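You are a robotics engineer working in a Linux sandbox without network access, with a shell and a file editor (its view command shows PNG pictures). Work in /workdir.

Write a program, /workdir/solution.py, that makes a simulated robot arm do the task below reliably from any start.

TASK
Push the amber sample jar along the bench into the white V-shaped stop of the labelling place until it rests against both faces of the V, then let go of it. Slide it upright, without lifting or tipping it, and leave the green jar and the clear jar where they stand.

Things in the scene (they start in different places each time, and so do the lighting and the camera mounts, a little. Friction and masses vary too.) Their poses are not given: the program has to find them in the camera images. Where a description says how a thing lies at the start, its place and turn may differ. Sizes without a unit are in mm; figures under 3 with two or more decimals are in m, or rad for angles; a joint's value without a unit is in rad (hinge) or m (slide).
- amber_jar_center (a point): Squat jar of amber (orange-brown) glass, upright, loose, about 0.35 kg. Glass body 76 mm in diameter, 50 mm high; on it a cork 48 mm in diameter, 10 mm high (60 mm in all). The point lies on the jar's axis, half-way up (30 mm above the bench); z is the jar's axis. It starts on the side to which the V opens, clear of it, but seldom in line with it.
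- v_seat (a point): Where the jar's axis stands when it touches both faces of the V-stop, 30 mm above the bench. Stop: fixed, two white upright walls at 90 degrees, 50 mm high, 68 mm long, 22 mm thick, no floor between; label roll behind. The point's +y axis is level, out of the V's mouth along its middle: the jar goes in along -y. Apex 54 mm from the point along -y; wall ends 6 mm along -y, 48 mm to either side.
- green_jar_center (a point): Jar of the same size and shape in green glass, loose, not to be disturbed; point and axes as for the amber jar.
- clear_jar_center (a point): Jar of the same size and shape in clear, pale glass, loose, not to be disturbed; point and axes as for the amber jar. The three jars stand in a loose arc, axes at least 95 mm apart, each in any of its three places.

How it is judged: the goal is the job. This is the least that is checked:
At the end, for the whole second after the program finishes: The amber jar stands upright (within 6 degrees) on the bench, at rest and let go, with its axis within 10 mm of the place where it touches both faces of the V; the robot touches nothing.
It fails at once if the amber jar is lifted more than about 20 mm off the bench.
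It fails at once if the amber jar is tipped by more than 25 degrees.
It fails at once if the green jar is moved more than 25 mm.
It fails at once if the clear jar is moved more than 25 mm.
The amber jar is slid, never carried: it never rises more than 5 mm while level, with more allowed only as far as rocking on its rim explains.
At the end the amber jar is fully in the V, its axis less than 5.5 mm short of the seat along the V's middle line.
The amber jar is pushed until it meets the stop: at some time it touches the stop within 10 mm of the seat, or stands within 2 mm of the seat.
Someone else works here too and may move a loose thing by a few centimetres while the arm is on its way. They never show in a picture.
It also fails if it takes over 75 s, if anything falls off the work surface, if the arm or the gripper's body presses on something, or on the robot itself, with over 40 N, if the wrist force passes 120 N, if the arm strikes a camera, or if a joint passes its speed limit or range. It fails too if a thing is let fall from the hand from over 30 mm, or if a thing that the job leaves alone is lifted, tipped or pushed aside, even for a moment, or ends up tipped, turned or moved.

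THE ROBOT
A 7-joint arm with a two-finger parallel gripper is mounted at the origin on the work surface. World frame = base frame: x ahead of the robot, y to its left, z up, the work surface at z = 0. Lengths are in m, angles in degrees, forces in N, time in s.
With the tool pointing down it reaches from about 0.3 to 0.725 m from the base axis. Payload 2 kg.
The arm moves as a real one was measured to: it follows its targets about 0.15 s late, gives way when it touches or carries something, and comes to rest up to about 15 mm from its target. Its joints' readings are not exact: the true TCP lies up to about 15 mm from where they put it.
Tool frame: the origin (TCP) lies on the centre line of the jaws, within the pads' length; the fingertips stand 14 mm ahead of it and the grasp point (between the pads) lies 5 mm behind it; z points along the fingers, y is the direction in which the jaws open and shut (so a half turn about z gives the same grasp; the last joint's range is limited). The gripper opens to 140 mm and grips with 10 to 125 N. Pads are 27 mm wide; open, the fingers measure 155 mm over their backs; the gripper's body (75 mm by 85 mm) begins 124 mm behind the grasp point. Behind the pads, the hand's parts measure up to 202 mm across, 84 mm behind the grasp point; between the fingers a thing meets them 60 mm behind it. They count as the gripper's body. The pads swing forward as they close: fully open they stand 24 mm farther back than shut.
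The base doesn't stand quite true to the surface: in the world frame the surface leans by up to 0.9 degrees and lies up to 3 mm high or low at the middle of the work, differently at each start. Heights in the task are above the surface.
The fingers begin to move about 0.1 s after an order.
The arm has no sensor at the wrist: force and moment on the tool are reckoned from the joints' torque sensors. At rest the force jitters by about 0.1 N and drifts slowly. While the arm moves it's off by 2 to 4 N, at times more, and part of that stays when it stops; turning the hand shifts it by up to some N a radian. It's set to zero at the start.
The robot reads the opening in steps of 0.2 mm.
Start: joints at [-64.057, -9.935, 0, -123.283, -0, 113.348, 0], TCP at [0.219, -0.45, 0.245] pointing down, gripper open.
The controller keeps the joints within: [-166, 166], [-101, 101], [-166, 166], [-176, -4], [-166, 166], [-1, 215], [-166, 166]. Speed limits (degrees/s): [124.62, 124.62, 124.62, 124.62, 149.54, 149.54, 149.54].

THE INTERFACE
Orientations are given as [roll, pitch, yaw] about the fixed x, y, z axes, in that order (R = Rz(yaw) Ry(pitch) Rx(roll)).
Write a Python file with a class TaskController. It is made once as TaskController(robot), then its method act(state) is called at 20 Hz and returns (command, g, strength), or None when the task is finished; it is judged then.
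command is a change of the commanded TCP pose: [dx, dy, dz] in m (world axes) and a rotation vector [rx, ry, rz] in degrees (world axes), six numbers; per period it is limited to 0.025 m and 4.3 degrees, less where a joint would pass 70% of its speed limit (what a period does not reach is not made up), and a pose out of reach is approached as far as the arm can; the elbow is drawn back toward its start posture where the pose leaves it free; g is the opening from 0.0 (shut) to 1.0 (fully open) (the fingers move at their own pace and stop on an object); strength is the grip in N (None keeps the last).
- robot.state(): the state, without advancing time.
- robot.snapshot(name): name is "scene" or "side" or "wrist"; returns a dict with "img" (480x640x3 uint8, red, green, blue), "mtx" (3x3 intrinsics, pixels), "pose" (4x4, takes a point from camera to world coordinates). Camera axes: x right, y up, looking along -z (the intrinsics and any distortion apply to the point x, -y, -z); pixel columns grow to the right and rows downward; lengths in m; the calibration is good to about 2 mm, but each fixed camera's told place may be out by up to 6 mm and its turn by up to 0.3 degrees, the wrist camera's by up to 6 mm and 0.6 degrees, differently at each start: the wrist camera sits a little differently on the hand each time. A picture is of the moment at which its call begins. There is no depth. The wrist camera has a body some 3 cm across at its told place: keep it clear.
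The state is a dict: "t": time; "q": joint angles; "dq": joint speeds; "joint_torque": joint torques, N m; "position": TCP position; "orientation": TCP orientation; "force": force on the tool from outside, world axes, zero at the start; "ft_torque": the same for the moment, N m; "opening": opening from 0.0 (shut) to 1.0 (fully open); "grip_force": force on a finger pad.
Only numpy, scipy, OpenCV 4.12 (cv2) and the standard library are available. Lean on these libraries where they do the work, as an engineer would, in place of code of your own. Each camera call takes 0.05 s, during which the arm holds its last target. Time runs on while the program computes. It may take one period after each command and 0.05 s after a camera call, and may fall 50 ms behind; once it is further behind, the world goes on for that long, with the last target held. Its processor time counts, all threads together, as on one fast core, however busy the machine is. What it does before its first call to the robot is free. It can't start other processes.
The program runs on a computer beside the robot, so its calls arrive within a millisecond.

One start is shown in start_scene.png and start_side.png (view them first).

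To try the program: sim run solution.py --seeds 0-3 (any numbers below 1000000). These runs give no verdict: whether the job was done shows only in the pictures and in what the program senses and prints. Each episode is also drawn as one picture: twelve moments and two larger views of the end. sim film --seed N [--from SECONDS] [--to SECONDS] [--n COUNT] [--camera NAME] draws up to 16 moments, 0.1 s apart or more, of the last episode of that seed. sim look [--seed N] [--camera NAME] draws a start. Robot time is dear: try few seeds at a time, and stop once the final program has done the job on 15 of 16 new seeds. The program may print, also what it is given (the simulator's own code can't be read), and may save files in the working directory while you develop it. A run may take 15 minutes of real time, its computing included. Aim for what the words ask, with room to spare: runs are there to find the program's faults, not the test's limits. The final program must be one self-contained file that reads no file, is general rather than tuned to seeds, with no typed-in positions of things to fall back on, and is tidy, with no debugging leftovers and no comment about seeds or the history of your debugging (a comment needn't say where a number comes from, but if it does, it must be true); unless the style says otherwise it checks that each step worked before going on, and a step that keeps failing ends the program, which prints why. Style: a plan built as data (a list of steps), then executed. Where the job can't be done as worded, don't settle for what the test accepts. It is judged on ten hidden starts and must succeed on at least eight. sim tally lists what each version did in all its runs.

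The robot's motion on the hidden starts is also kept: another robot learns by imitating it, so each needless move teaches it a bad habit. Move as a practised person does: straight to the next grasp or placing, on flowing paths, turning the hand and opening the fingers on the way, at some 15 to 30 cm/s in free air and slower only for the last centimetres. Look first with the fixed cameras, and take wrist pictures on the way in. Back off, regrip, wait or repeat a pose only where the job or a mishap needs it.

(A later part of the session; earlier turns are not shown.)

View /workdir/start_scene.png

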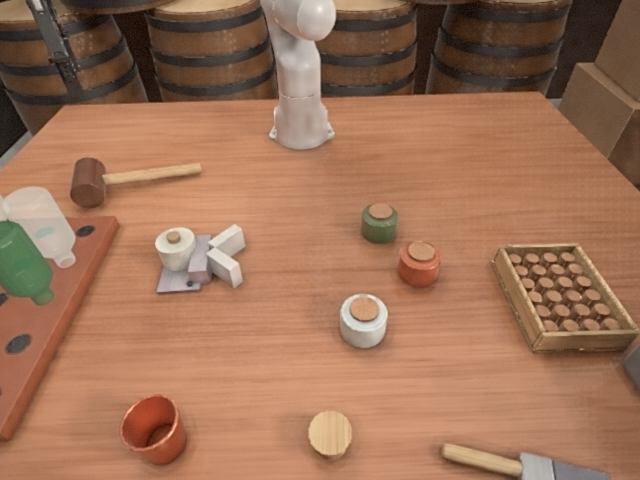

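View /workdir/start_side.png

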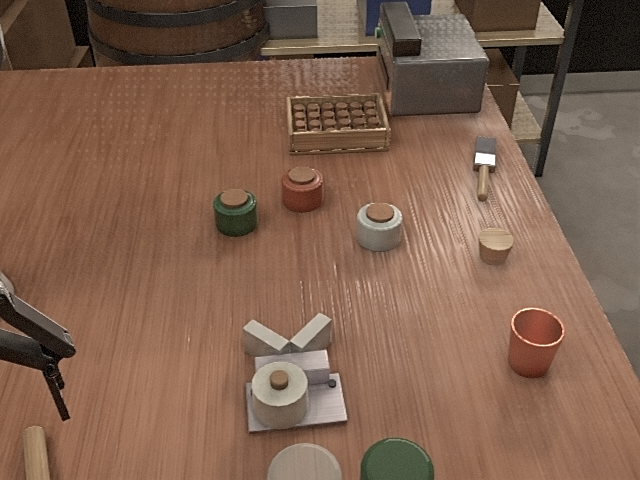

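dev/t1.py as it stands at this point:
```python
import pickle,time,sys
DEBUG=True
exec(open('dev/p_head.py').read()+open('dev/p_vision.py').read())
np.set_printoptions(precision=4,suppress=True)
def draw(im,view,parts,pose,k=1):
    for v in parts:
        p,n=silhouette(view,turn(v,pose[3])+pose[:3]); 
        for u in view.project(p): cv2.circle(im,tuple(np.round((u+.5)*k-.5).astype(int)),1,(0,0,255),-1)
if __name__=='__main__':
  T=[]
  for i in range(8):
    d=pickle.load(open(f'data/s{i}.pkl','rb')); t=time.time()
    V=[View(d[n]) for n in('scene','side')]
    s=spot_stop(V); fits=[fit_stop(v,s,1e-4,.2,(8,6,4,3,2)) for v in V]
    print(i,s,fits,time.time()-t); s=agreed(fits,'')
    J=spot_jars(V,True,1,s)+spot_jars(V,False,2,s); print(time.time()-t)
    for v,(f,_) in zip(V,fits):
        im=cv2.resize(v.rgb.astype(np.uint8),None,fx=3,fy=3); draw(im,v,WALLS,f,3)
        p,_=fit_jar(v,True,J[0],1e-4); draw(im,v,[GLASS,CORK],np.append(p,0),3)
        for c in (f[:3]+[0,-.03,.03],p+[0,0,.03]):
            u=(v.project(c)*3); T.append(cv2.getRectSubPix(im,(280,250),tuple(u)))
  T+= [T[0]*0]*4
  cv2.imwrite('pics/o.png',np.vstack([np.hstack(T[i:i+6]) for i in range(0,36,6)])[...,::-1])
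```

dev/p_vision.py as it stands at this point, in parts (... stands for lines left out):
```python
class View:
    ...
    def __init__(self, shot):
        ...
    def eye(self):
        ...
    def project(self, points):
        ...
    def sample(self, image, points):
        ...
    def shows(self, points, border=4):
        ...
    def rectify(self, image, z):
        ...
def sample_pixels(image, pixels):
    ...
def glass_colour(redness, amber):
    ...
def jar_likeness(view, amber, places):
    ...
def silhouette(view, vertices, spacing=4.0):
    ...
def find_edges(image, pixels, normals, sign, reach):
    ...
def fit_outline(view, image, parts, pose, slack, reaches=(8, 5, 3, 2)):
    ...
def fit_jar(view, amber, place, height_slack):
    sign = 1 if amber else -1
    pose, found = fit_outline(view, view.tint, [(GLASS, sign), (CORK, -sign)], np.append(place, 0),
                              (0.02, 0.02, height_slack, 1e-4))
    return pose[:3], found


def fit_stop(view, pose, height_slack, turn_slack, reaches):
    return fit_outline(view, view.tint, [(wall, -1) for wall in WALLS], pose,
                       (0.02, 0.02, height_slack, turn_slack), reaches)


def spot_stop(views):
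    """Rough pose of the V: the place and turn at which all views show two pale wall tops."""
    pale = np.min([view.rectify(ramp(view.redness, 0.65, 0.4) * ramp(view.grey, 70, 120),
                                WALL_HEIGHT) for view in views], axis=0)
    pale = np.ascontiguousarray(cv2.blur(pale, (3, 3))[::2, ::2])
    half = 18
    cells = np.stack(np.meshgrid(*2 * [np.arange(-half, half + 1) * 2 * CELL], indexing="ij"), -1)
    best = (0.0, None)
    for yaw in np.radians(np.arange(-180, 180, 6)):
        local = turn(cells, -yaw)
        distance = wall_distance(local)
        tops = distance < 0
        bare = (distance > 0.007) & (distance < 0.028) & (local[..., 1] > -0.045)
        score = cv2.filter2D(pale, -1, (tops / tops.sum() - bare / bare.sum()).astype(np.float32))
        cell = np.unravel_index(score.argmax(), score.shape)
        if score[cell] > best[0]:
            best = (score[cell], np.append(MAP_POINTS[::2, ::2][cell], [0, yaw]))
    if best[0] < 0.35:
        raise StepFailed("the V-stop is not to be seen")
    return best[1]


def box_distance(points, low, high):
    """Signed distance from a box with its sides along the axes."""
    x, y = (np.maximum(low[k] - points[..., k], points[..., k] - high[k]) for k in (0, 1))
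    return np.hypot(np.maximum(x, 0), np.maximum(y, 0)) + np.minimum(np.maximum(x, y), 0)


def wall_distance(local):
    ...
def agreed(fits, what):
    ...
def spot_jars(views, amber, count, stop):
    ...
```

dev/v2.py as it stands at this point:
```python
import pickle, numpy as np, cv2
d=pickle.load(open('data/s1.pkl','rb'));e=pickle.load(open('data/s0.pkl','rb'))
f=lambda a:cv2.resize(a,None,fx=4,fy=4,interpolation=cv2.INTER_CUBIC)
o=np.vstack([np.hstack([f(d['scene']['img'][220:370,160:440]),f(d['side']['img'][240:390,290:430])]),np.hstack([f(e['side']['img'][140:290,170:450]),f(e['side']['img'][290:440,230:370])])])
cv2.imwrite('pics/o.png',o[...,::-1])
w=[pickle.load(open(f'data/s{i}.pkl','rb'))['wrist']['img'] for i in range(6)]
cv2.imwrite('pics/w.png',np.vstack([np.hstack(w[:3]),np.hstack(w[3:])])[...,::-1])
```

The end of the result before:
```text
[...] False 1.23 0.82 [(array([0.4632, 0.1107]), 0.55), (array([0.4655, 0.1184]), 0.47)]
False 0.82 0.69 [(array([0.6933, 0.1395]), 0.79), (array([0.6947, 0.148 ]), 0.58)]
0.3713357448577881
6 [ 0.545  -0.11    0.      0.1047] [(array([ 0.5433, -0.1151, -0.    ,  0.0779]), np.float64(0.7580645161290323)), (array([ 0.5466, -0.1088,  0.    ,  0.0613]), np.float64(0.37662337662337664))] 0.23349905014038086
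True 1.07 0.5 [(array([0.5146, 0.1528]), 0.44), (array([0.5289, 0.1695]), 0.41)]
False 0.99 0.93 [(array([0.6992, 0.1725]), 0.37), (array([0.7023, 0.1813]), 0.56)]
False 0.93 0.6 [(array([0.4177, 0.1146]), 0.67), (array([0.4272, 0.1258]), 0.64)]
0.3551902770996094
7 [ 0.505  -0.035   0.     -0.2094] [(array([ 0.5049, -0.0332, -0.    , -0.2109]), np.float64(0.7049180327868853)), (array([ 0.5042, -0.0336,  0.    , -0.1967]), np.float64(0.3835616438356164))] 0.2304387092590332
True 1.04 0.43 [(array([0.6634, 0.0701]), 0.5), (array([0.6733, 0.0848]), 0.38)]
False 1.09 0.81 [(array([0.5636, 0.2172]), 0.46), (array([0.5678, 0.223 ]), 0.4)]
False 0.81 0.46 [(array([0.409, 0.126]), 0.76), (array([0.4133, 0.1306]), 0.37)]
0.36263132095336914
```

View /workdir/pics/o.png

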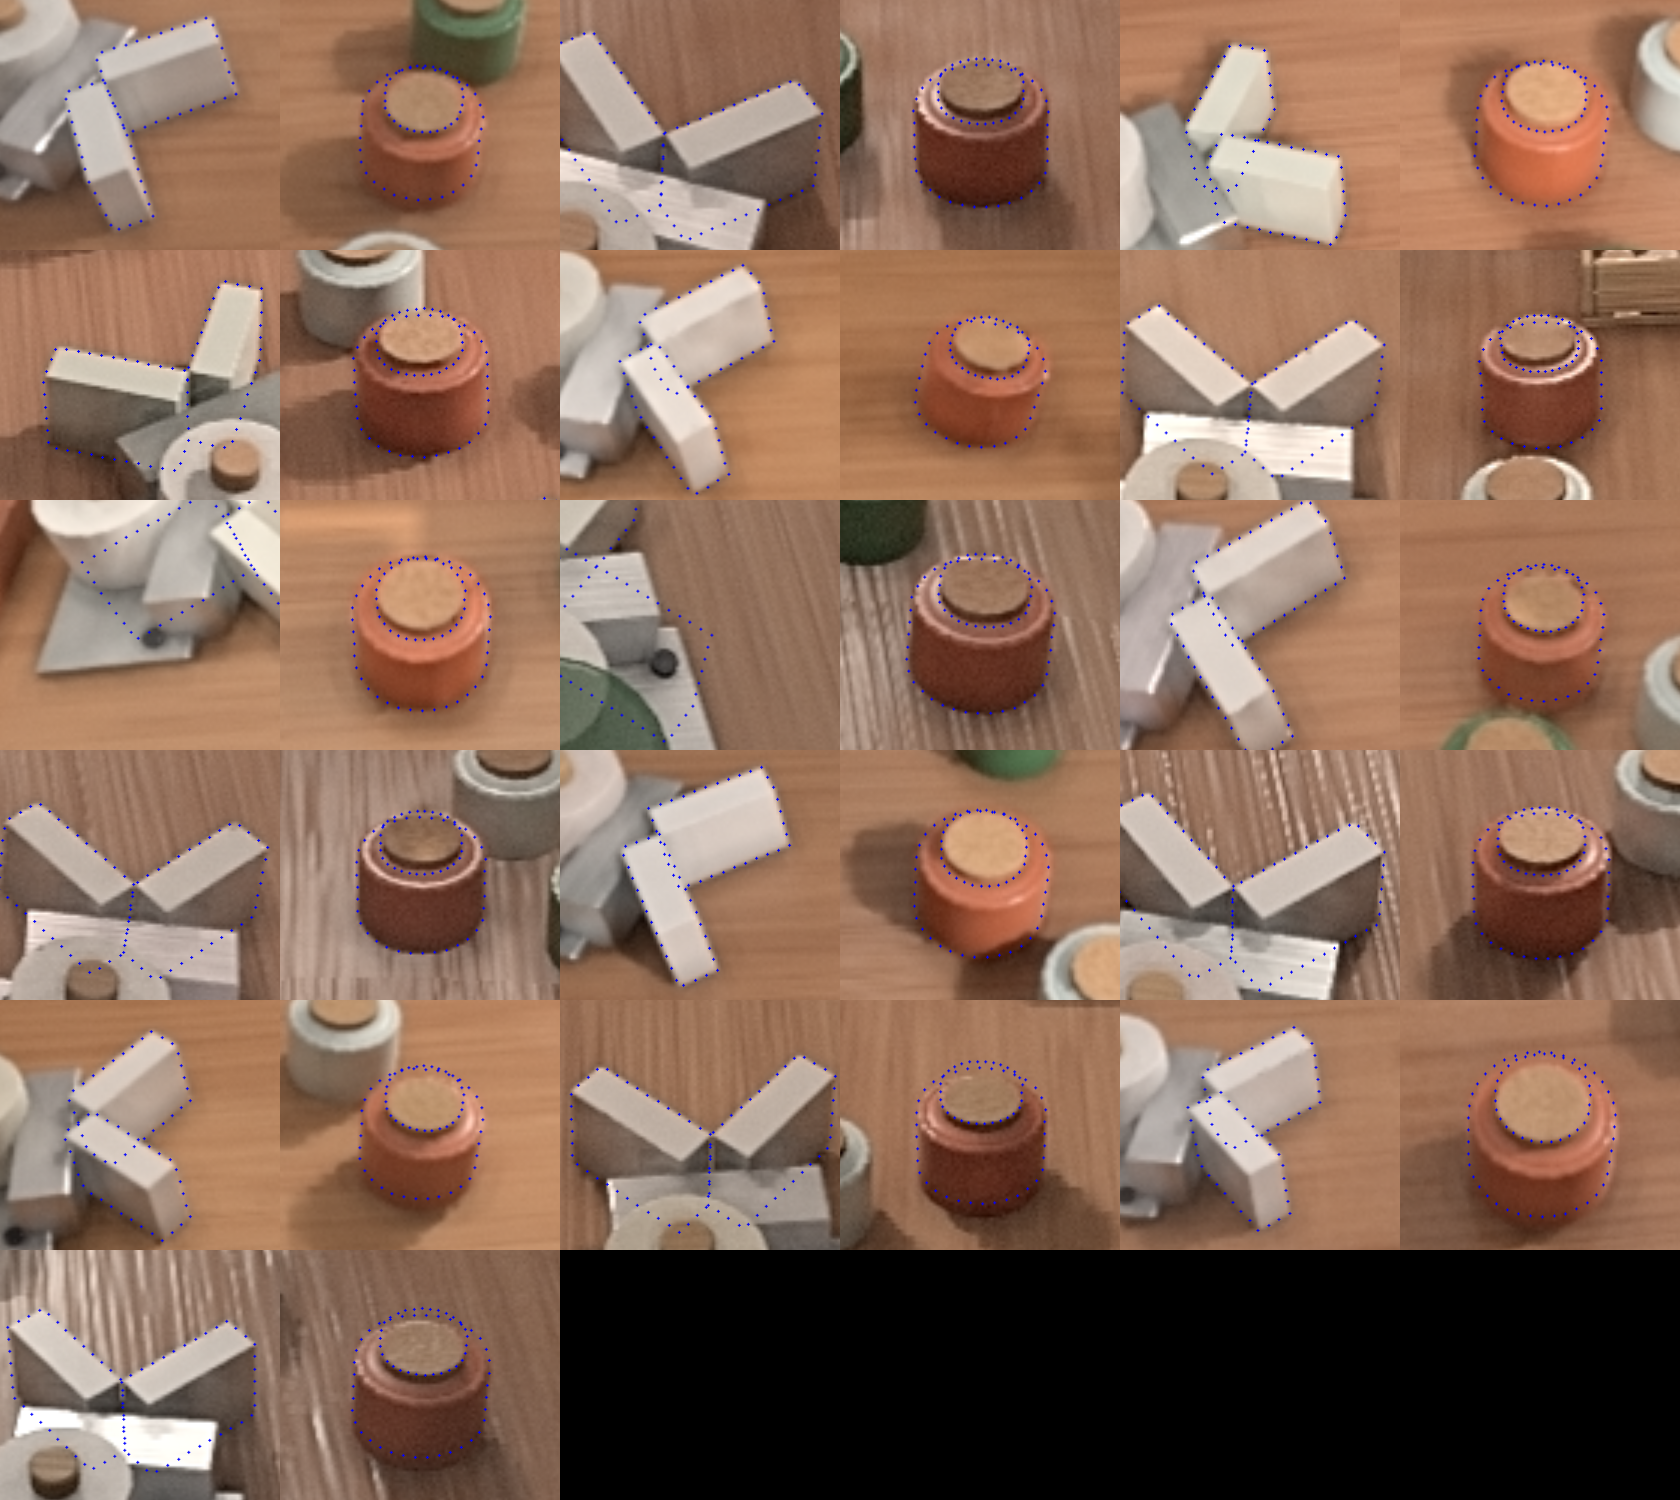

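```bash
cd /workdir; python3 - <<'E'
s=open('dev/p_vision.py').read()
a=s.index('def spot_stop'); b=s.index('def box_distance')
s=s[:a]+'''def spot_stop(views):
    """Pose of the seat: match two pale wall tops on the map, keep the match whose outline fits best."""
    pale = np.min([view.rectify(ramp(view.redness, 0.65, 0.4) * ramp(view.grey, 70, 120), WALL_HEIGHT)
                   for view in views], axis=0)
    pale = np.ascontiguousarray(cv2.blur(pale, (3, 3))[::2, ::2])
    cells = np.stack(np.meshgrid(*2 * [np.arange(-18, 19) * 2 * CELL], indexing="ij"), -1)
    matches = []
    for yaw in np.radians(np.arange(-180, 180, 10)):
        local = turn(cells, -yaw)
        distance = wall_distance(local)
        tops = distance < 0
        bare = (distance > 0.007) & (distance < 0.028) & (local[..., 1] > -0.045)
        score = cv2.filter2D(pale, -1, (tops / tops.sum() - bare / bare.sum()).astype(np.float32))
        matches.append((score.max(), np.append(MAP_POINTS[::2, ::2].reshape(-1, 2)[score.argmax()], [0, yaw])))
    matches.sort(key=lambda match: -match[0])
    fits = [[fit_stop(view, pose, 1e-4, 0.2, (9, 6, 3, 2)) for view in views] for _, pose in matches[:6]]
    if DEBUG: print([(round(float(m[0]),2), round(np.degrees(m[1][3])), round(float(sum(f for _, f in ff)),2)) for m, ff in zip(matches, fits)])
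    return agreed(max(fits, key=lambda pair: sum(found for _, found in pair)), "the V-stop")


'''+s[b:]
s=s.replace('''    sign = 1 if amber else -1
    pose, found = fit_outline(view, view.tint,''','''    image, sign = (60 * np.minimum(view.redness, 1.9), 1) if amber else (view.tint, -1)
    pose, found = fit_outline(view, image,''')
s+='''
def spot_clutter(views):
    """Cells of the map that no view shows as bare bench, lit or shaded."""
    marks = []
    for view in views:
        logs = np.log(cv2.GaussianBlur(view.rgb, (0, 0), 1.0) + 8)
        mix = np.array([[1, -1, 0], [0, 1, -1], [0, 1, 0]], np.float32)
        levels = np.clip(128 + cv2.transform(logs - np.log(110), mix) * [200, 200, 70], 0, 255).astype(np.uint8)
        small = cv2.medianBlur(cv2.resize(levels, None, fx=0.25, fy=0.25, interpolation=cv2.INTER_AREA), 41)
        odd = levels.astype(np.float32) - cv2.resize(small, levels.shape[1::-1])
        marks.append(odd)
    return marks

'''
open('dev/p_vision.py','w').write(s)
s=open('dev/t1.py').read()
s=s.replace("; s=agreed(fits,'')","").replace("print(i,s,fits,","print(i,s,")
open('dev/t1.py','w').write(s)
E
python3 dev/t1.py; cat > dev/t3.py <<'E'
import sys; sys.path.insert(0,'dev')
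from t1 import *
T=[]
for i in range(8):
    d=pickle.load(open(f'data/s{i}.pkl','rb'))
    V=[View(d[n]) for n in('scene','side')]
    for v,m in zip(V,spot_clutter(V)):
        T.append(cv2.resize(v.rectify(np.clip(128+m*[5,5,3],0,255).astype(np.uint8),.02),None,fx=1.2,fy=1.2))
cv2.imwrite('pics/w.png',np.vstack([np.hstack(T[i:i+4]) for i in range(0,16,4)])[...,::-1])
E
python3 dev/t3.py
```

View /workdir/pics/o.png

View /workdir/pics/w.png

```text
[(0.9, -20, 1.31), (0.82, -30, 1.32), (0.81, 70, 0.81), (0.81, -110, 0.75), (0.78, -10, 1.31), (0.74, -100, 0.51)]
0 [ 0.5931 -0.1821  0.     -0.3685] 0.3675415515899658
True 1.14 0.61 [(array([0.5218, 0.111 ]), 0.5), (array([0.5368, 0.112 ]), 0.47)]
False 1.12 0.96 [(array([0.418 , 0.1565]), 0.44), (array([0.4325, 0.1621]), 0.42)]
False 0.96 0.52 [(array([0.6567, 0.0794]), 0.81), (array([0.6651, 0.0858]), 0.66)]
0.5091357231140137
[(0.83, 20, 1.3), (0.77, 30, 1.32), (0.74, -60, 0.74), (0.74, -70, 0.81), (0.72, 110, 0.7), (0.71, 10, 1.32)]
1 [ 0.5673 -0.0185 -0.      0.4225] 0.35148143768310547
True 1.23 0.38 [(array([0.5657, 0.1299]), 0.52), (array([0.5607, 0.1245]), 0.39)]
False 1.19 1.13 [(array([0.7078, 0.1452]), 0.47), (array([0.7073, 0.1395]), 0.55)]
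False 1.13 0.75 [(array([0.5328, 0.2331]), 0.74), (array([0.5325, 0.231 ]), 0.66)]
0.4862518310546875
[(0.9, -10, 1.23), (0.86, -100, 0.71), (0.84, 0, 1.23), (0.83, -20, 1.23), (0.8, 80, 0.8), (0.77, -110, 0.65)]
2 [ 0.6353 -0.0895 -0.     -0.1722] 0.35113000869750977
True 1.11 0.35 [(array([0.487 , 0.2821]), 0.51), (array([0.4936, 0.2837]), 0.47)]
False 1.2 1.1 [(array([0.67  , 0.1709]), 0.57), (array([0.6803, 0.1781]), 0.62)]
False 1.1 0.57 [(array([0.4761, 0.1397]), 0.81), (array([0.4827, 0.1444]), 0.78)]
0.48656320571899414
[(0.85, -90, 0.5), (0.83, 0, 1.21), (0.79, 90, 0.73), (0.78, -80, 0.58), (0.75, 10, 1.19), (0.75, -100, 0.62)]
3 [ 0.6288 -0.2033 -0.      0.058 ] 0.3230278491973877
True 1.17 0.38 [(array([0.651 , 0.0352]), 0.52), (array([0.649 , 0.0276]), 0.59)]
False 1.13 0.97 [(array([0.5965, 0.1623]), 0.61), (array([0.5997, 0.1571]), 0.42)]
False 0.97 0.63 [(array([0.4581, 0.1537]), 0.79), (array([0.4588, 0.148 ]), 0.38)]
0.44947052001953125
[(0.89, -10, 1.33), (0.83, 0, 1.33), (0.81, -100, 0.77), (0.8, 80, 0.81), (0.79, -20, 1.33), (0.74, -90, 0.75)]
4 [ 0.6995 -0.1127  0.     -0.1605] 0.3066880702972412
True 1.08 0.29 [(array([0.5466, 0.1478]), 0.52), (array([0.5541, 0.1497]), 0.44)]
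False 1.15 1.02 [(array([0.6591, 0.114 ]), 0.45), (array([0.6658, 0.1179]), 0.34)]
False 1.02 0.54 [(array([0.6085, 0.2378]), 0.7), (array([0.615 , 0.2416]), 0.44)]
0.4374110698699951
[(0.85, -20, 1.2), (0.78, -110, 0.73), (0.78, -10, 1.21), (0.74, -100, 0.75), (0.73, -30, 1.22), (0.73, 70, 0.8)]
5 [ 0.5916 -0.1631 -0.     -0.2998] 0.3358888626098633
True 0.98 0.47 [(array([0.607 , 0.0778]), 0.48), (array([0.6037, 0.0814]), 0.56)]
False 1.23 0.82 [(array([0.4632, 0.1107]), 0.55), (array([0.4655, 0.1184]), 0.47)]
False 0.82 0.69 [(array([0.6933, 0.1395]), 0.79), (array([0.6947, 0.148 ]), 0.58)]
0.4650437831878662
[(0.86, 0, 1.12), (0.83, 10, 1.12), (0.79, 90, 0.82), (0.74, 100, 0.81), (0.73, -10, 1.12), (0.7, -90, 0.63)]
6 [ 0.5448 -0.1122 -0.      0.0725] 0.3177475929260254
True 1.07 0.5 [(array([0.5227, 0.1513]), 0.41), (array([0.5284, 0.1558]), 0.52)]
False 0.99 0.93 [(array([0.6992, 0.1725]), 0.37), (array([0.7023, 0.1813]), 0.56)]
False 0.93 0.6 [(array([0.4177, 0.1146]), 0.67), (array([0.4272, 0.1258]), 0.64)]
0.44862818717956543
[(0.89, -10, 1.09), (0.84, -20, 1.09), (0.79, -100, 0.69), (0.78, 80, 0.71), (0.77, 0, 1.04), (0.77, 70, 0.74)]
7 [ 0.5047 -0.0334 -0.     -0.2021] 0.32142090797424316
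True 1.04 0.43 [(array([0.6704, 0.0686]), 0.47), (array([0.6708, 0.0735]), 0.53)]
False 1.09 0.81 [(array([0.5636, 0.2172]), 0.46), (array([0.5678, 0.223 ]), 0.4)]
False 0.81 0.46 [(array([0.409, 0.126]), 0.76), (array([0.4133, 0.1306]), 0.37)]
0.4491846561431885
```

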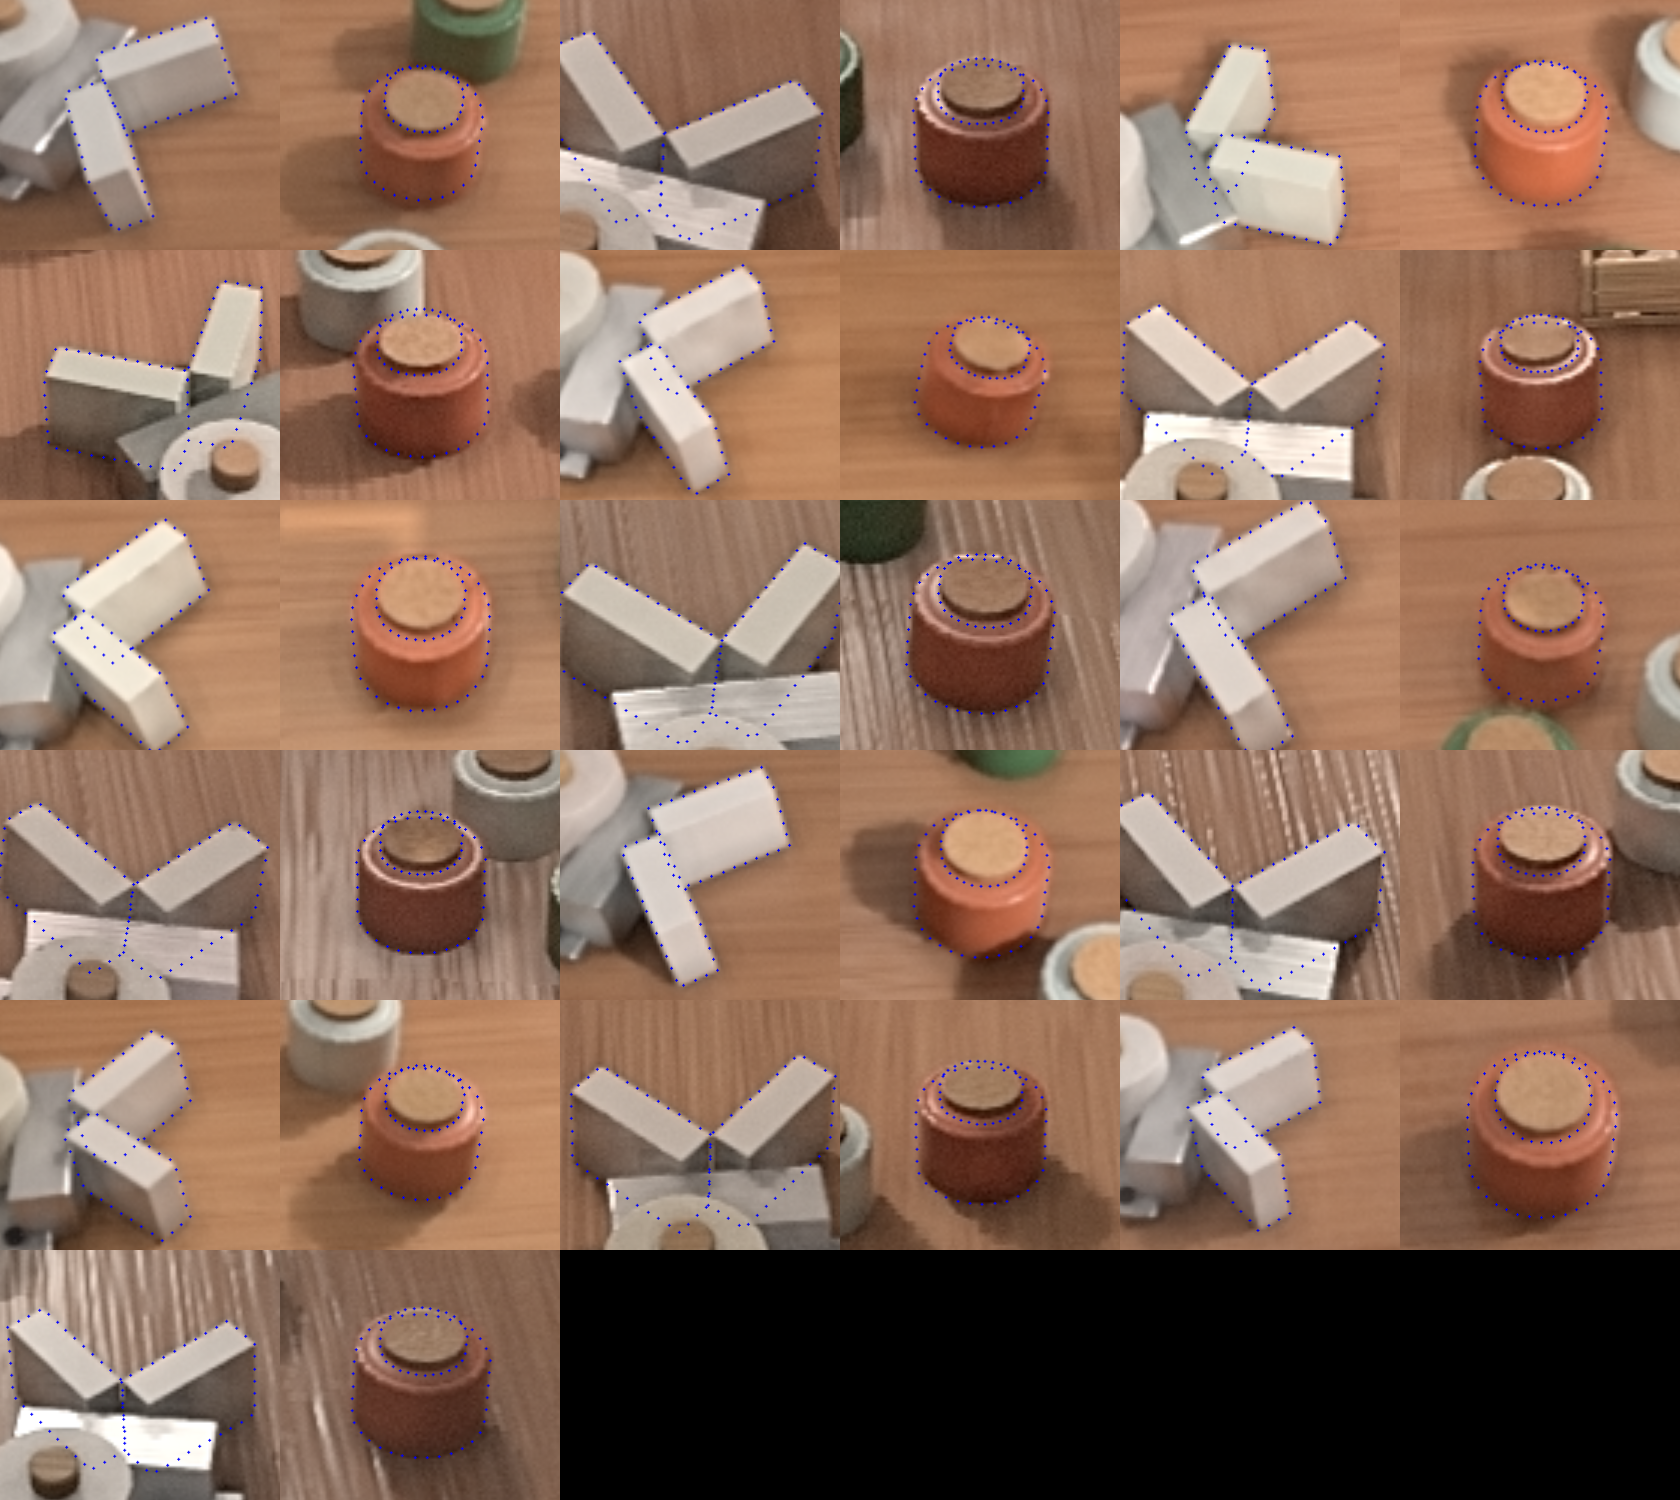

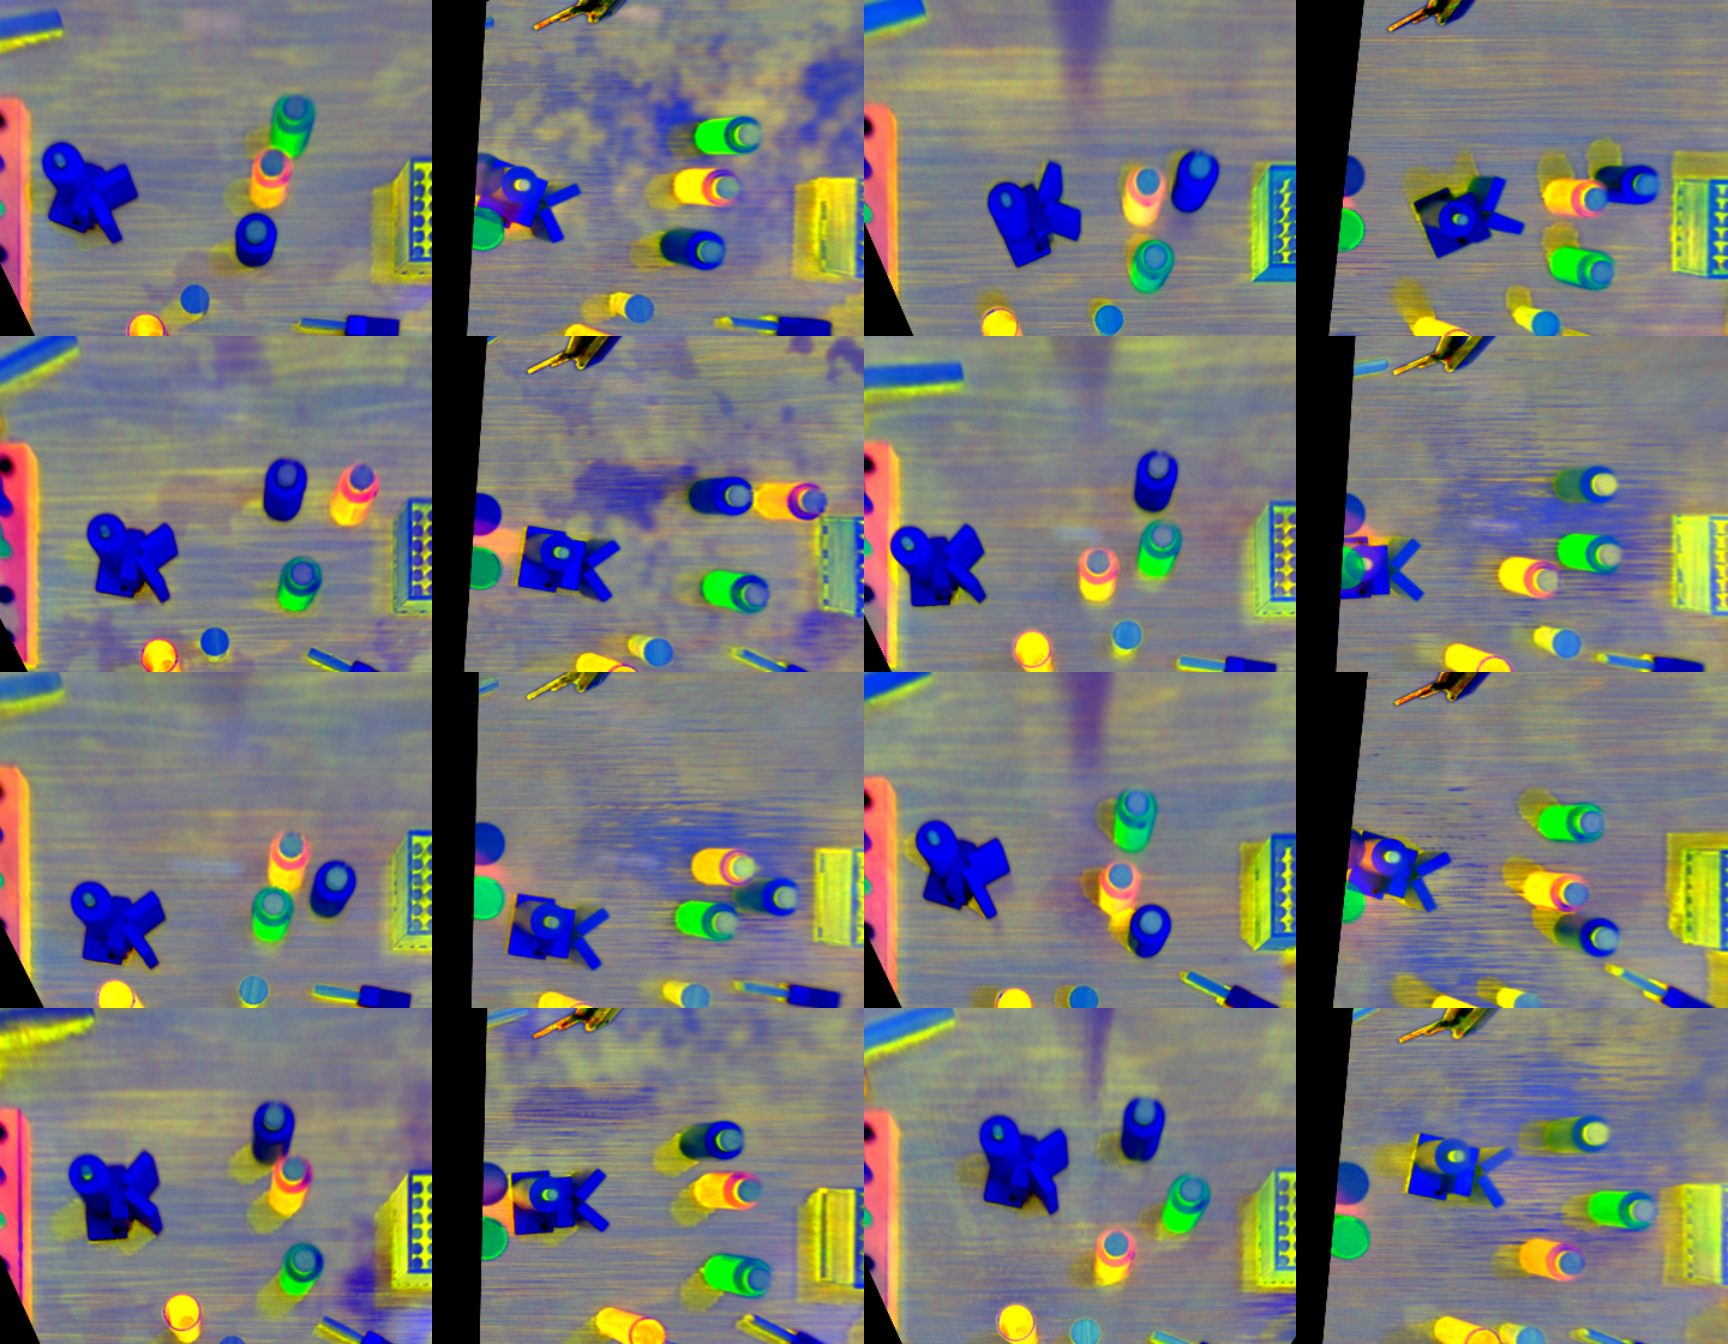

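```bash
cd /workdir; python3 - <<'E'
s=open('dev/p_vision.py').read()
a=s.index('def spot_clutter')
s=s[:a]+'''def spot_clutter(views, known_parts):
    """Cells of the map that every view shows as neither bare bench, nor shadow, nor a known part."""
    taken = np.ones(MAP_POINTS.shape[:2], np.uint8)
    for view in views:
        logs = np.log((cv2.GaussianBlur(view.rgb, (0, 0), 1.0) + 8) / 110)
        levels = 128 + cv2.transform(logs, np.array([[200, -200, 0], [0, 200, -200], [0, 70, 0]], np.float32))
        coarse = cv2.resize(levels, None, fx=0.25, fy=0.25, interpolation=cv2.INTER_AREA)
        bench = cv2.medianBlur(np.clip(coarse, 0, 255).astype(np.uint8), 41)
        red, yellow, light = cv2.split(levels - cv2.resize(bench, levels.shape[1::-1]))
        shade = np.maximum(-light, 0)                    # shadows are a little warmer than the lit bench
        odd = ((red < -11) | (red > 12 + 0.4 * shade) | (yellow > 12 + 0.3 * shade) | (light > 18)).astype(np.uint8)
        odd = cv2.morphologyEx(odd, cv2.MORPH_CLOSE, np.ones((7, 7), np.uint8))
        for part in known_parts:
            hull = cv2.convexHull(view.project(part).astype(np.int32))
            cv2.fillConvexPoly(odd, hull, 0)
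            cv2.polylines(odd, [hull], True, 0, 12)
        taken &= view.rectify(odd, 0.02)
    taken = cv2.morphologyEx(taken, cv2.MORPH_OPEN, np.ones((4, 4), np.uint8))
    _, labels, stats, _ = cv2.connectedComponentsWithStats(taken)
    return (labels > 0) & (stats[labels, cv2.CC_STAT_AREA] * CELL ** 2 > 0.025 ** 2)

'''
open('dev/p_vision.py','w').write(s)
E
cat > dev/p_plan.py <<'E'

# ---------------------------------------------------------------- the map and the route

@dataclass
class Bench:
    """Where things are.  jars: rows x, y, z of the feet, the amber jar first; stop: x, y, z, yaw."""
    jars: np.ndarray
    stop: np.ndarray
    clutter: np.ndarray                 # distance to unnamed things, on the cells of the map
    clutter_shift: np.ndarray

    @property
    def inward(self):
        """Heading of a push straight into the V."""
        return self.stop[3] - np.pi / 2

    def room(self, points):
        """Distance from points to the nearest loose thing other than the amber jar."""
        jars = np.minimum(*(np.hypot(points[..., 0] - x, points[..., 1] - y) for x, y, _ in self.jars[1:]))
        cells = (points - self.clutter_shift - MAP_POINTS[0, 0]) / CELL
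        clutter = ndimage.map_coordinates(self.clutter, np.moveaxis(cells, -1, 0), order=1, mode="nearest")
        return np.minimum(jars - JAR_RADIUS, np.maximum(clutter, -0.01))

    def room_at_stop(self, points):
        local = turn(points - self.stop[:2], -self.stop[3])
        return np.minimum(wall_distance(local), box_distance(local, *LABELLER))


def survey(views):
    """The map of the bench from the fixed cameras."""
    stop = spot_stop(views)
    jars = np.array(spot_jars(views, True, 1, stop) + spot_jars(views, False, 2, stop))
    known = [np.vstack([GLASS, CORK]) + jar for jar in jars] + [turn(wall, stop[3]) + stop[:3] for wall in WALLS]
    taken = spot_clutter(views, known)
    taken &= box_distance(turn(MAP_POINTS - stop[:2], -stop[3]), *LABELLER) > 0.03
    clutter = cv2.distanceTransform((~taken).astype(np.uint8), cv2.DIST_L2, 5) * CELL
    return Bench(jars, stop, np.minimum(clutter, 1.0), np.zeros(2))


# Outline of the fingers round the jar's axis, for a push along +x.
FINGERS = np.array([(-CRADLE_FRONT - back * PAD_WIDTH, side * (CRADLE_OPENING / 2 + out * 0.009))
                    for side in (-1, 1) for back, out in ((0, 1), (0.5, 1), (1, 1), (1, 0))])
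SKEW = np.radians(25)           # how far the jar's course may differ from the hand's heading
WANTED_ROOM, LEAST_ROOM = 0.022, 0.004
RUN_IN = 0.02                   # the route ends this far out of the seat; the rest is straight
TIGHT_GAP = 0.009               # least distance behind the jar at which the cradle comes down


def margins(bench, poses):
    """For poses (..., 3) of jar x, y and hand heading: room left to loose things, to the stop, and
    to the arm's limits."""
    place, heading = poses[..., :2], poses[..., 2]
    fingers = place[..., None, :] + turn(FINGERS, heading[..., None])
    loose = np.concatenate([bench.room(place)[..., None] - JAR_RADIUS, bench.room(fingers)], -1)
    fixed = np.minimum(bench.room_at_stop(place) - JAR_RADIUS, bench.room_at_stop(fingers).min(-1))
    return loose, fixed, arm_margin(place, heading)


def arm_margin(place, heading):
    """Room to the ends of the reach and of the last joint's range (the tool's yaw is heading - pi)."""
    tcp = place - CRADLE_DEPTH * unit(heading)
    radius, bearing = np.hypot(tcp[..., 0], tcp[..., 1]), np.arctan2(tcp[..., 1], tcp[..., 0])
    return np.minimum(np.minimum(radius - REACH[0], REACH[1] - radius),
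                      0.1 * (WRIST_TURN - np.abs(heading - np.pi - bearing)))


def behind(poses, gap):
    """The poses with the cradle drawn back from the jar."""
    return poses - at_height(np.asarray(gap)[..., None] * unit(poses[..., 2]), 0.0)


def landing_room(bench, poses, gap):
    """Room round the fingers when they come down `gap` behind the jar."""
    poses = behind(poses, gap)
    fingers = poses[..., None, :2] + turn(FINGERS, poses[..., 2:])
    return np.minimum(bench.room(fingers), bench.room_at_stop(fingers))


def search_route(bench, heading=None):
    """Cheapest way to the V's mouth on a lattice of jar places and hand headings."""
    step, pad = 0.01, 0.17
    start, goal = bench.jars[0, :2], bench.stop[:2] - RUN_IN * unit(bench.inward)
    low, high = (np.round(v / step).astype(int) for v in (np.minimum(goal - start, 0) - pad,
                                                          np.maximum(goal - start, 0) + pad))
    places = start + step * np.stack(np.meshgrid(*map(np.arange, low, high + 1), indexing="ij"), -1)
    headings = np.radians(np.arange(0, 391, 15))

    def room_at(field, offset):
        return sample_pixels(field, (places + offset - MAP_POINTS[0, 0])[..., ::-1] / CELL)

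    loose, fixed = (f(MAP_POINTS).astype(np.float32) for f in (bench.room, bench.room_at_stop))
    either = np.minimum(loose, fixed + 0.010)
    jar_room = room_at(np.minimum(loose, fixed + 0.014), 0) - JAR_RADIUS
    room = np.stack([np.min([jar_room] + [room_at(either, point) for point in turn(FINGERS, h)], axis=0)
                     for h in headings], -1)
    limits = arm_margin(places[:, :, None], headings)
    toll = 1 + 8 * ramp(room, WANTED_ROOM, 0) ** 2 + 60 * ramp(room, 0.009, 0) + 300 * (limits < 0)
    toll[room < -0.004] = np.inf

    index = np.arange(toll.size).reshape(toll.shape)
    moves = [(x, y, 0) for x in range(-2, 3) for y in range(-2, 3) if np.gcd(x, y) == 1] + [(0, 0, 1), (0, 0, -1)]
    links = []
    for move in moves:
        here, there = (tuple(slice(max(-s * m, 0), n - max(s * m, 0)) for m, n in zip(move, toll.shape))
                       for s in (1, -1))
        skew = np.abs(wrap(np.arctan2(move[1], move[0]) - headings[here[2]])) * (move[2] == 0)
        length = step * (np.hypot(*move[:2]) + 0.8 * abs(move[2])) * (1 + 0.5 * skew ** 2)
        cost = length * (toll[here] + toll[there]) / 2
        good = np.isfinite(cost) & (skew <= SKEW + 0.05)
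        links.append((cost[good], index[there][good], index[here][good]))
    cost, rows, columns = map(np.concatenate, zip(*links))
    graph = sparse.csr_matrix((cost, (rows, columns)), shape=(toll.size, toll.size))

    last = np.abs(headings - bench.inward % (2 * np.pi)).argmin()
    goal_cell = np.round((goal - start) / step).astype(int) - low
    total, onward = dijkstra(graph, indices=index[(*goal_cell, last)], return_predecessors=True)
    firsts = index[tuple(-low)]
    if heading is None:
        landing = landing_room(bench, np.column_stack([np.tile(start, (len(headings), 1)), headings]), TIGHT_GAP)
        entry = 0.25 * ramp(landing.min(-1), 0.016, 0) ** 2 + 3 * ramp(landing.min(-1), 0.006, -0.006)
    else:
        entry = 10 * np.abs(headings - heading)
    node = firsts[(total[firsts] + entry).argmin()]
    if not np.isfinite(total[node]):
        raise StepFailed("there is no free way from the amber jar to the V")
    route = []
    while node >= 0:
        x, y, k = np.unravel_index(node, toll.shape)
        route.append([*places[x, y], headings[k]])
        node = onward[node]
    return np.array(route + [[*goal, bench.inward % (2 * np.pi)]])


def route_lengths(route):
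    """Distance along a route, a turn of the hand counting as the way its fingers go."""
    return np.append(0, np.cumsum(np.linalg.norm(np.diff(route, axis=0) * [1, 1, 0.05], axis=1)))


def resample(route, at, lengths):
    return np.stack([np.interp(at, lengths, column) for column in route.T], -1)


def smooth_route(bench, rough, heading=None):
    """A short, smooth spline near the rough route that keeps its distance from everything."""
    samples, knots = 48, 9
    lengths = route_lengths(rough)
    basis = BSpline.design_matrix(np.linspace(0, 1, samples), np.r_[0, 0, 0, np.linspace(0, 1, knots - 2), 1, 1, 1],
                                  3).toarray()
    control = np.linalg.lstsq(basis, resample(rough, np.linspace(0, lengths[-1], samples), lengths), rcond=None)[0]
    control[0] = [*bench.jars[0, :2], control[0, 2] if heading is None else heading]
    control[-1] = rough[-1]
    free = np.ones(control.shape, bool)
    free[0, :2] = free[-1, :2] = False
    free[0, 2] = heading is None
    scale = np.broadcast_to([1, 1, 20.0], control.shape)[free]
    pace = max(lengths[-1], 0.05) / samples

    def routes(values):
        points = np.tile(control, (len(values), 1, 1))
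        points[:, free] = values * scale
        return basis @ points

    def faults(values):
        route = routes(values)
        loose, fixed, limits = margins(bench, route)
        steps = np.diff(route, axis=1) / pace
        along, across = np.moveaxis(turn(steps[..., :2], -(route[:, 1:, 2] + route[:, :-1, 2]) / 2), -1, 0)
        landing = landing_room(bench, route[:, 0], TIGHT_GAP) if heading is None else np.ones((len(values), 1))
        terms = [steps * [0.5, 0.5, 0.035], np.diff(steps, axis=1) * [4, 4, 0.3], 0.5 * across,
                 25 * np.maximum(np.abs(across) - np.tan(SKEW) * along, 0),
                 50 * np.maximum(WANTED_ROOM - loose, 0), 400 * np.maximum(0.010 - loose, 0),
                 400 * np.maximum(0.009 - fixed, 0), 1000 * np.maximum(0.003 - limits, 0),
                 200 * np.maximum(WANTED_ROOM - landing, 0), 1000 * np.maximum(0.010 - landing, 0),
                 6 * (route[:, -1, 2:] - rough[-1, 2]), 3 * turn(steps[:, -1, :2], -bench.inward)[:, 1:]]
        return np.concatenate([term.reshape(len(values), -1) for term in terms], axis=1)

    def slopes(values):
        batch = faults(np.vstack([values, values + 1e-5 * np.eye(len(values))]))
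        return (batch[1:] - batch[0]).T / 1e-5

    best = optimize.least_squares(lambda values: faults(values[None])[0], control[free] / scale, slopes,
                                  method="lm", ftol=2e-3, max_nfev=30)
    return routes(best.x[None])[0]


def plan_route(bench, heading=None):
    """Route (n, 3) of the jar's x, y and the hand's heading, from the jar to the V's mouth."""
    route = smooth_route(bench, search_route(bench, heading), heading)
    loose, fixed, limits = margins(bench, route)
    if DEBUG: print('room %.1f fixed %.1f lim %.1f land %.1f' % (1e3*loose.min(), 1e3*fixed.min(), 1e3*limits.min(), 1e3*landing_room(bench, route[0], TIGHT_GAP).min()))
    if loose.min() < LEAST_ROOM or fixed.min() < -0.002 or limits.min() < -0.01:
        raise StepFailed("the best way from the amber jar to the V is too tight")
    return route

E
cat > dev/t4.py <<'E'
import pickle,time,sys
DEBUG=False
exec(open('dev/p_head.py').read()+open('dev/p_vision.py').read()+open('dev/p_plan.py').read())
def show(b,route,bg=None,k=1.3):
    if bg is None: bg=np.full(MAP_POINTS.shape[:2]+(3,),200,np.uint8)
    bg=bg.copy(); bg[b.clutter==0]=(255,0,255); bg[b.room_at_stop(MAP_POINTS)<0]//=2
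    im=cv2.resize(bg,None,fx=k,fy=k); px=lambda p:tuple(int(v) for v in np.round((p[:2]-MAP_POINTS[0,0])[::-1]/CELL*k))
    for j in b.jars: cv2.circle(im,px(j),int(JAR_RADIUS/CELL*k),(0,0,255),1)
    if route is not None:
      for p in route: cv2.circle(im,px(p),1,(0,0,0),-1)
      for p in route[[0,8,16,24,32,40,47]]:
        f=p[:2]+turn(FINGERS,p[2])
        for a in(f[:4],f[4:]): cv2.polylines(im,[np.array([px(q) for q in a])],True,(0,90,0))
    return im[40:]
if __name__=='__main__':
  T=[]
  for i in range(8):
    d=pickle.load(open(f'data/s{i}.pkl','rb')); t=time.time(); DEBUG=False
    V=[View(d[n]) for n in('scene','side')]
    b=survey(V); t1=time.time(); DEBUG=True; search_route(b); t2=time.time()
    r=plan_route(b); print(i,t1-t,t2-t1,time.time()-t2,np.degrees(r[[0,-1],2]))
    T.append(show(b,r,V[0].rectify(V[0].rgb.astype(np.uint8),.02)))
  cv2.imwrite('pics/o.png',np.vstack([np.hstack(T[i:i+4]) for i in range(0,8,4)])[...,::-1])
E
OMP_NUM_THREADS=1 python3 dev/t4.py
```

View /workdir/pics/o.png

```text
room 22.2 fixed 14.1 lim 99.2 land 21.7
0 0.46341538429260254 0.10303854942321777 0.15396785736083984 [275.80513773 250.7610667 ]
room 27.8 fixed 14.1 lim 86.6 land 19.9
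1 0.38571739196777344 0.07778549194335938 0.1563889980316162 [286.05879692 291.94361969]
room 20.2 fixed 14.1 lim 79.7 land 85.6
2 0.48659634590148926 0.16481566429138184 0.22852015495300293 [305.31410364 261.11342958]
room 38.1 fixed 14.1 lim 67.0 land 29.8
3 0.49247217178344727 0.1156003475189209 0.1503303050994873 [263.04923132 272.57586934]
room 20.0 fixed 14.1 lim 15.6 land 21.9
4 0.4857046604156494 0.13879609107971191 0.22948670387268066 [300.3033573 262.9794345]
room 21.8 fixed 14.1 lim 107.6 land 21.7
5 0.4169788360595703 0.11490893363952637 0.16217494010925293 [280.30970817 253.77666363]
room 28.3 fixed 14.1 lim 101.2 land 50.2
6 0.46651601791381836 0.11362957954406738 0.1614081859588623 [274.14299225 274.15068546]
room 72.5 fixed 14.1 lim 16.3 land 82.0
7 0.469118595123291 0.1071770191192627 0.1909942626953125 [207.73120181 255.1476369 ]
```

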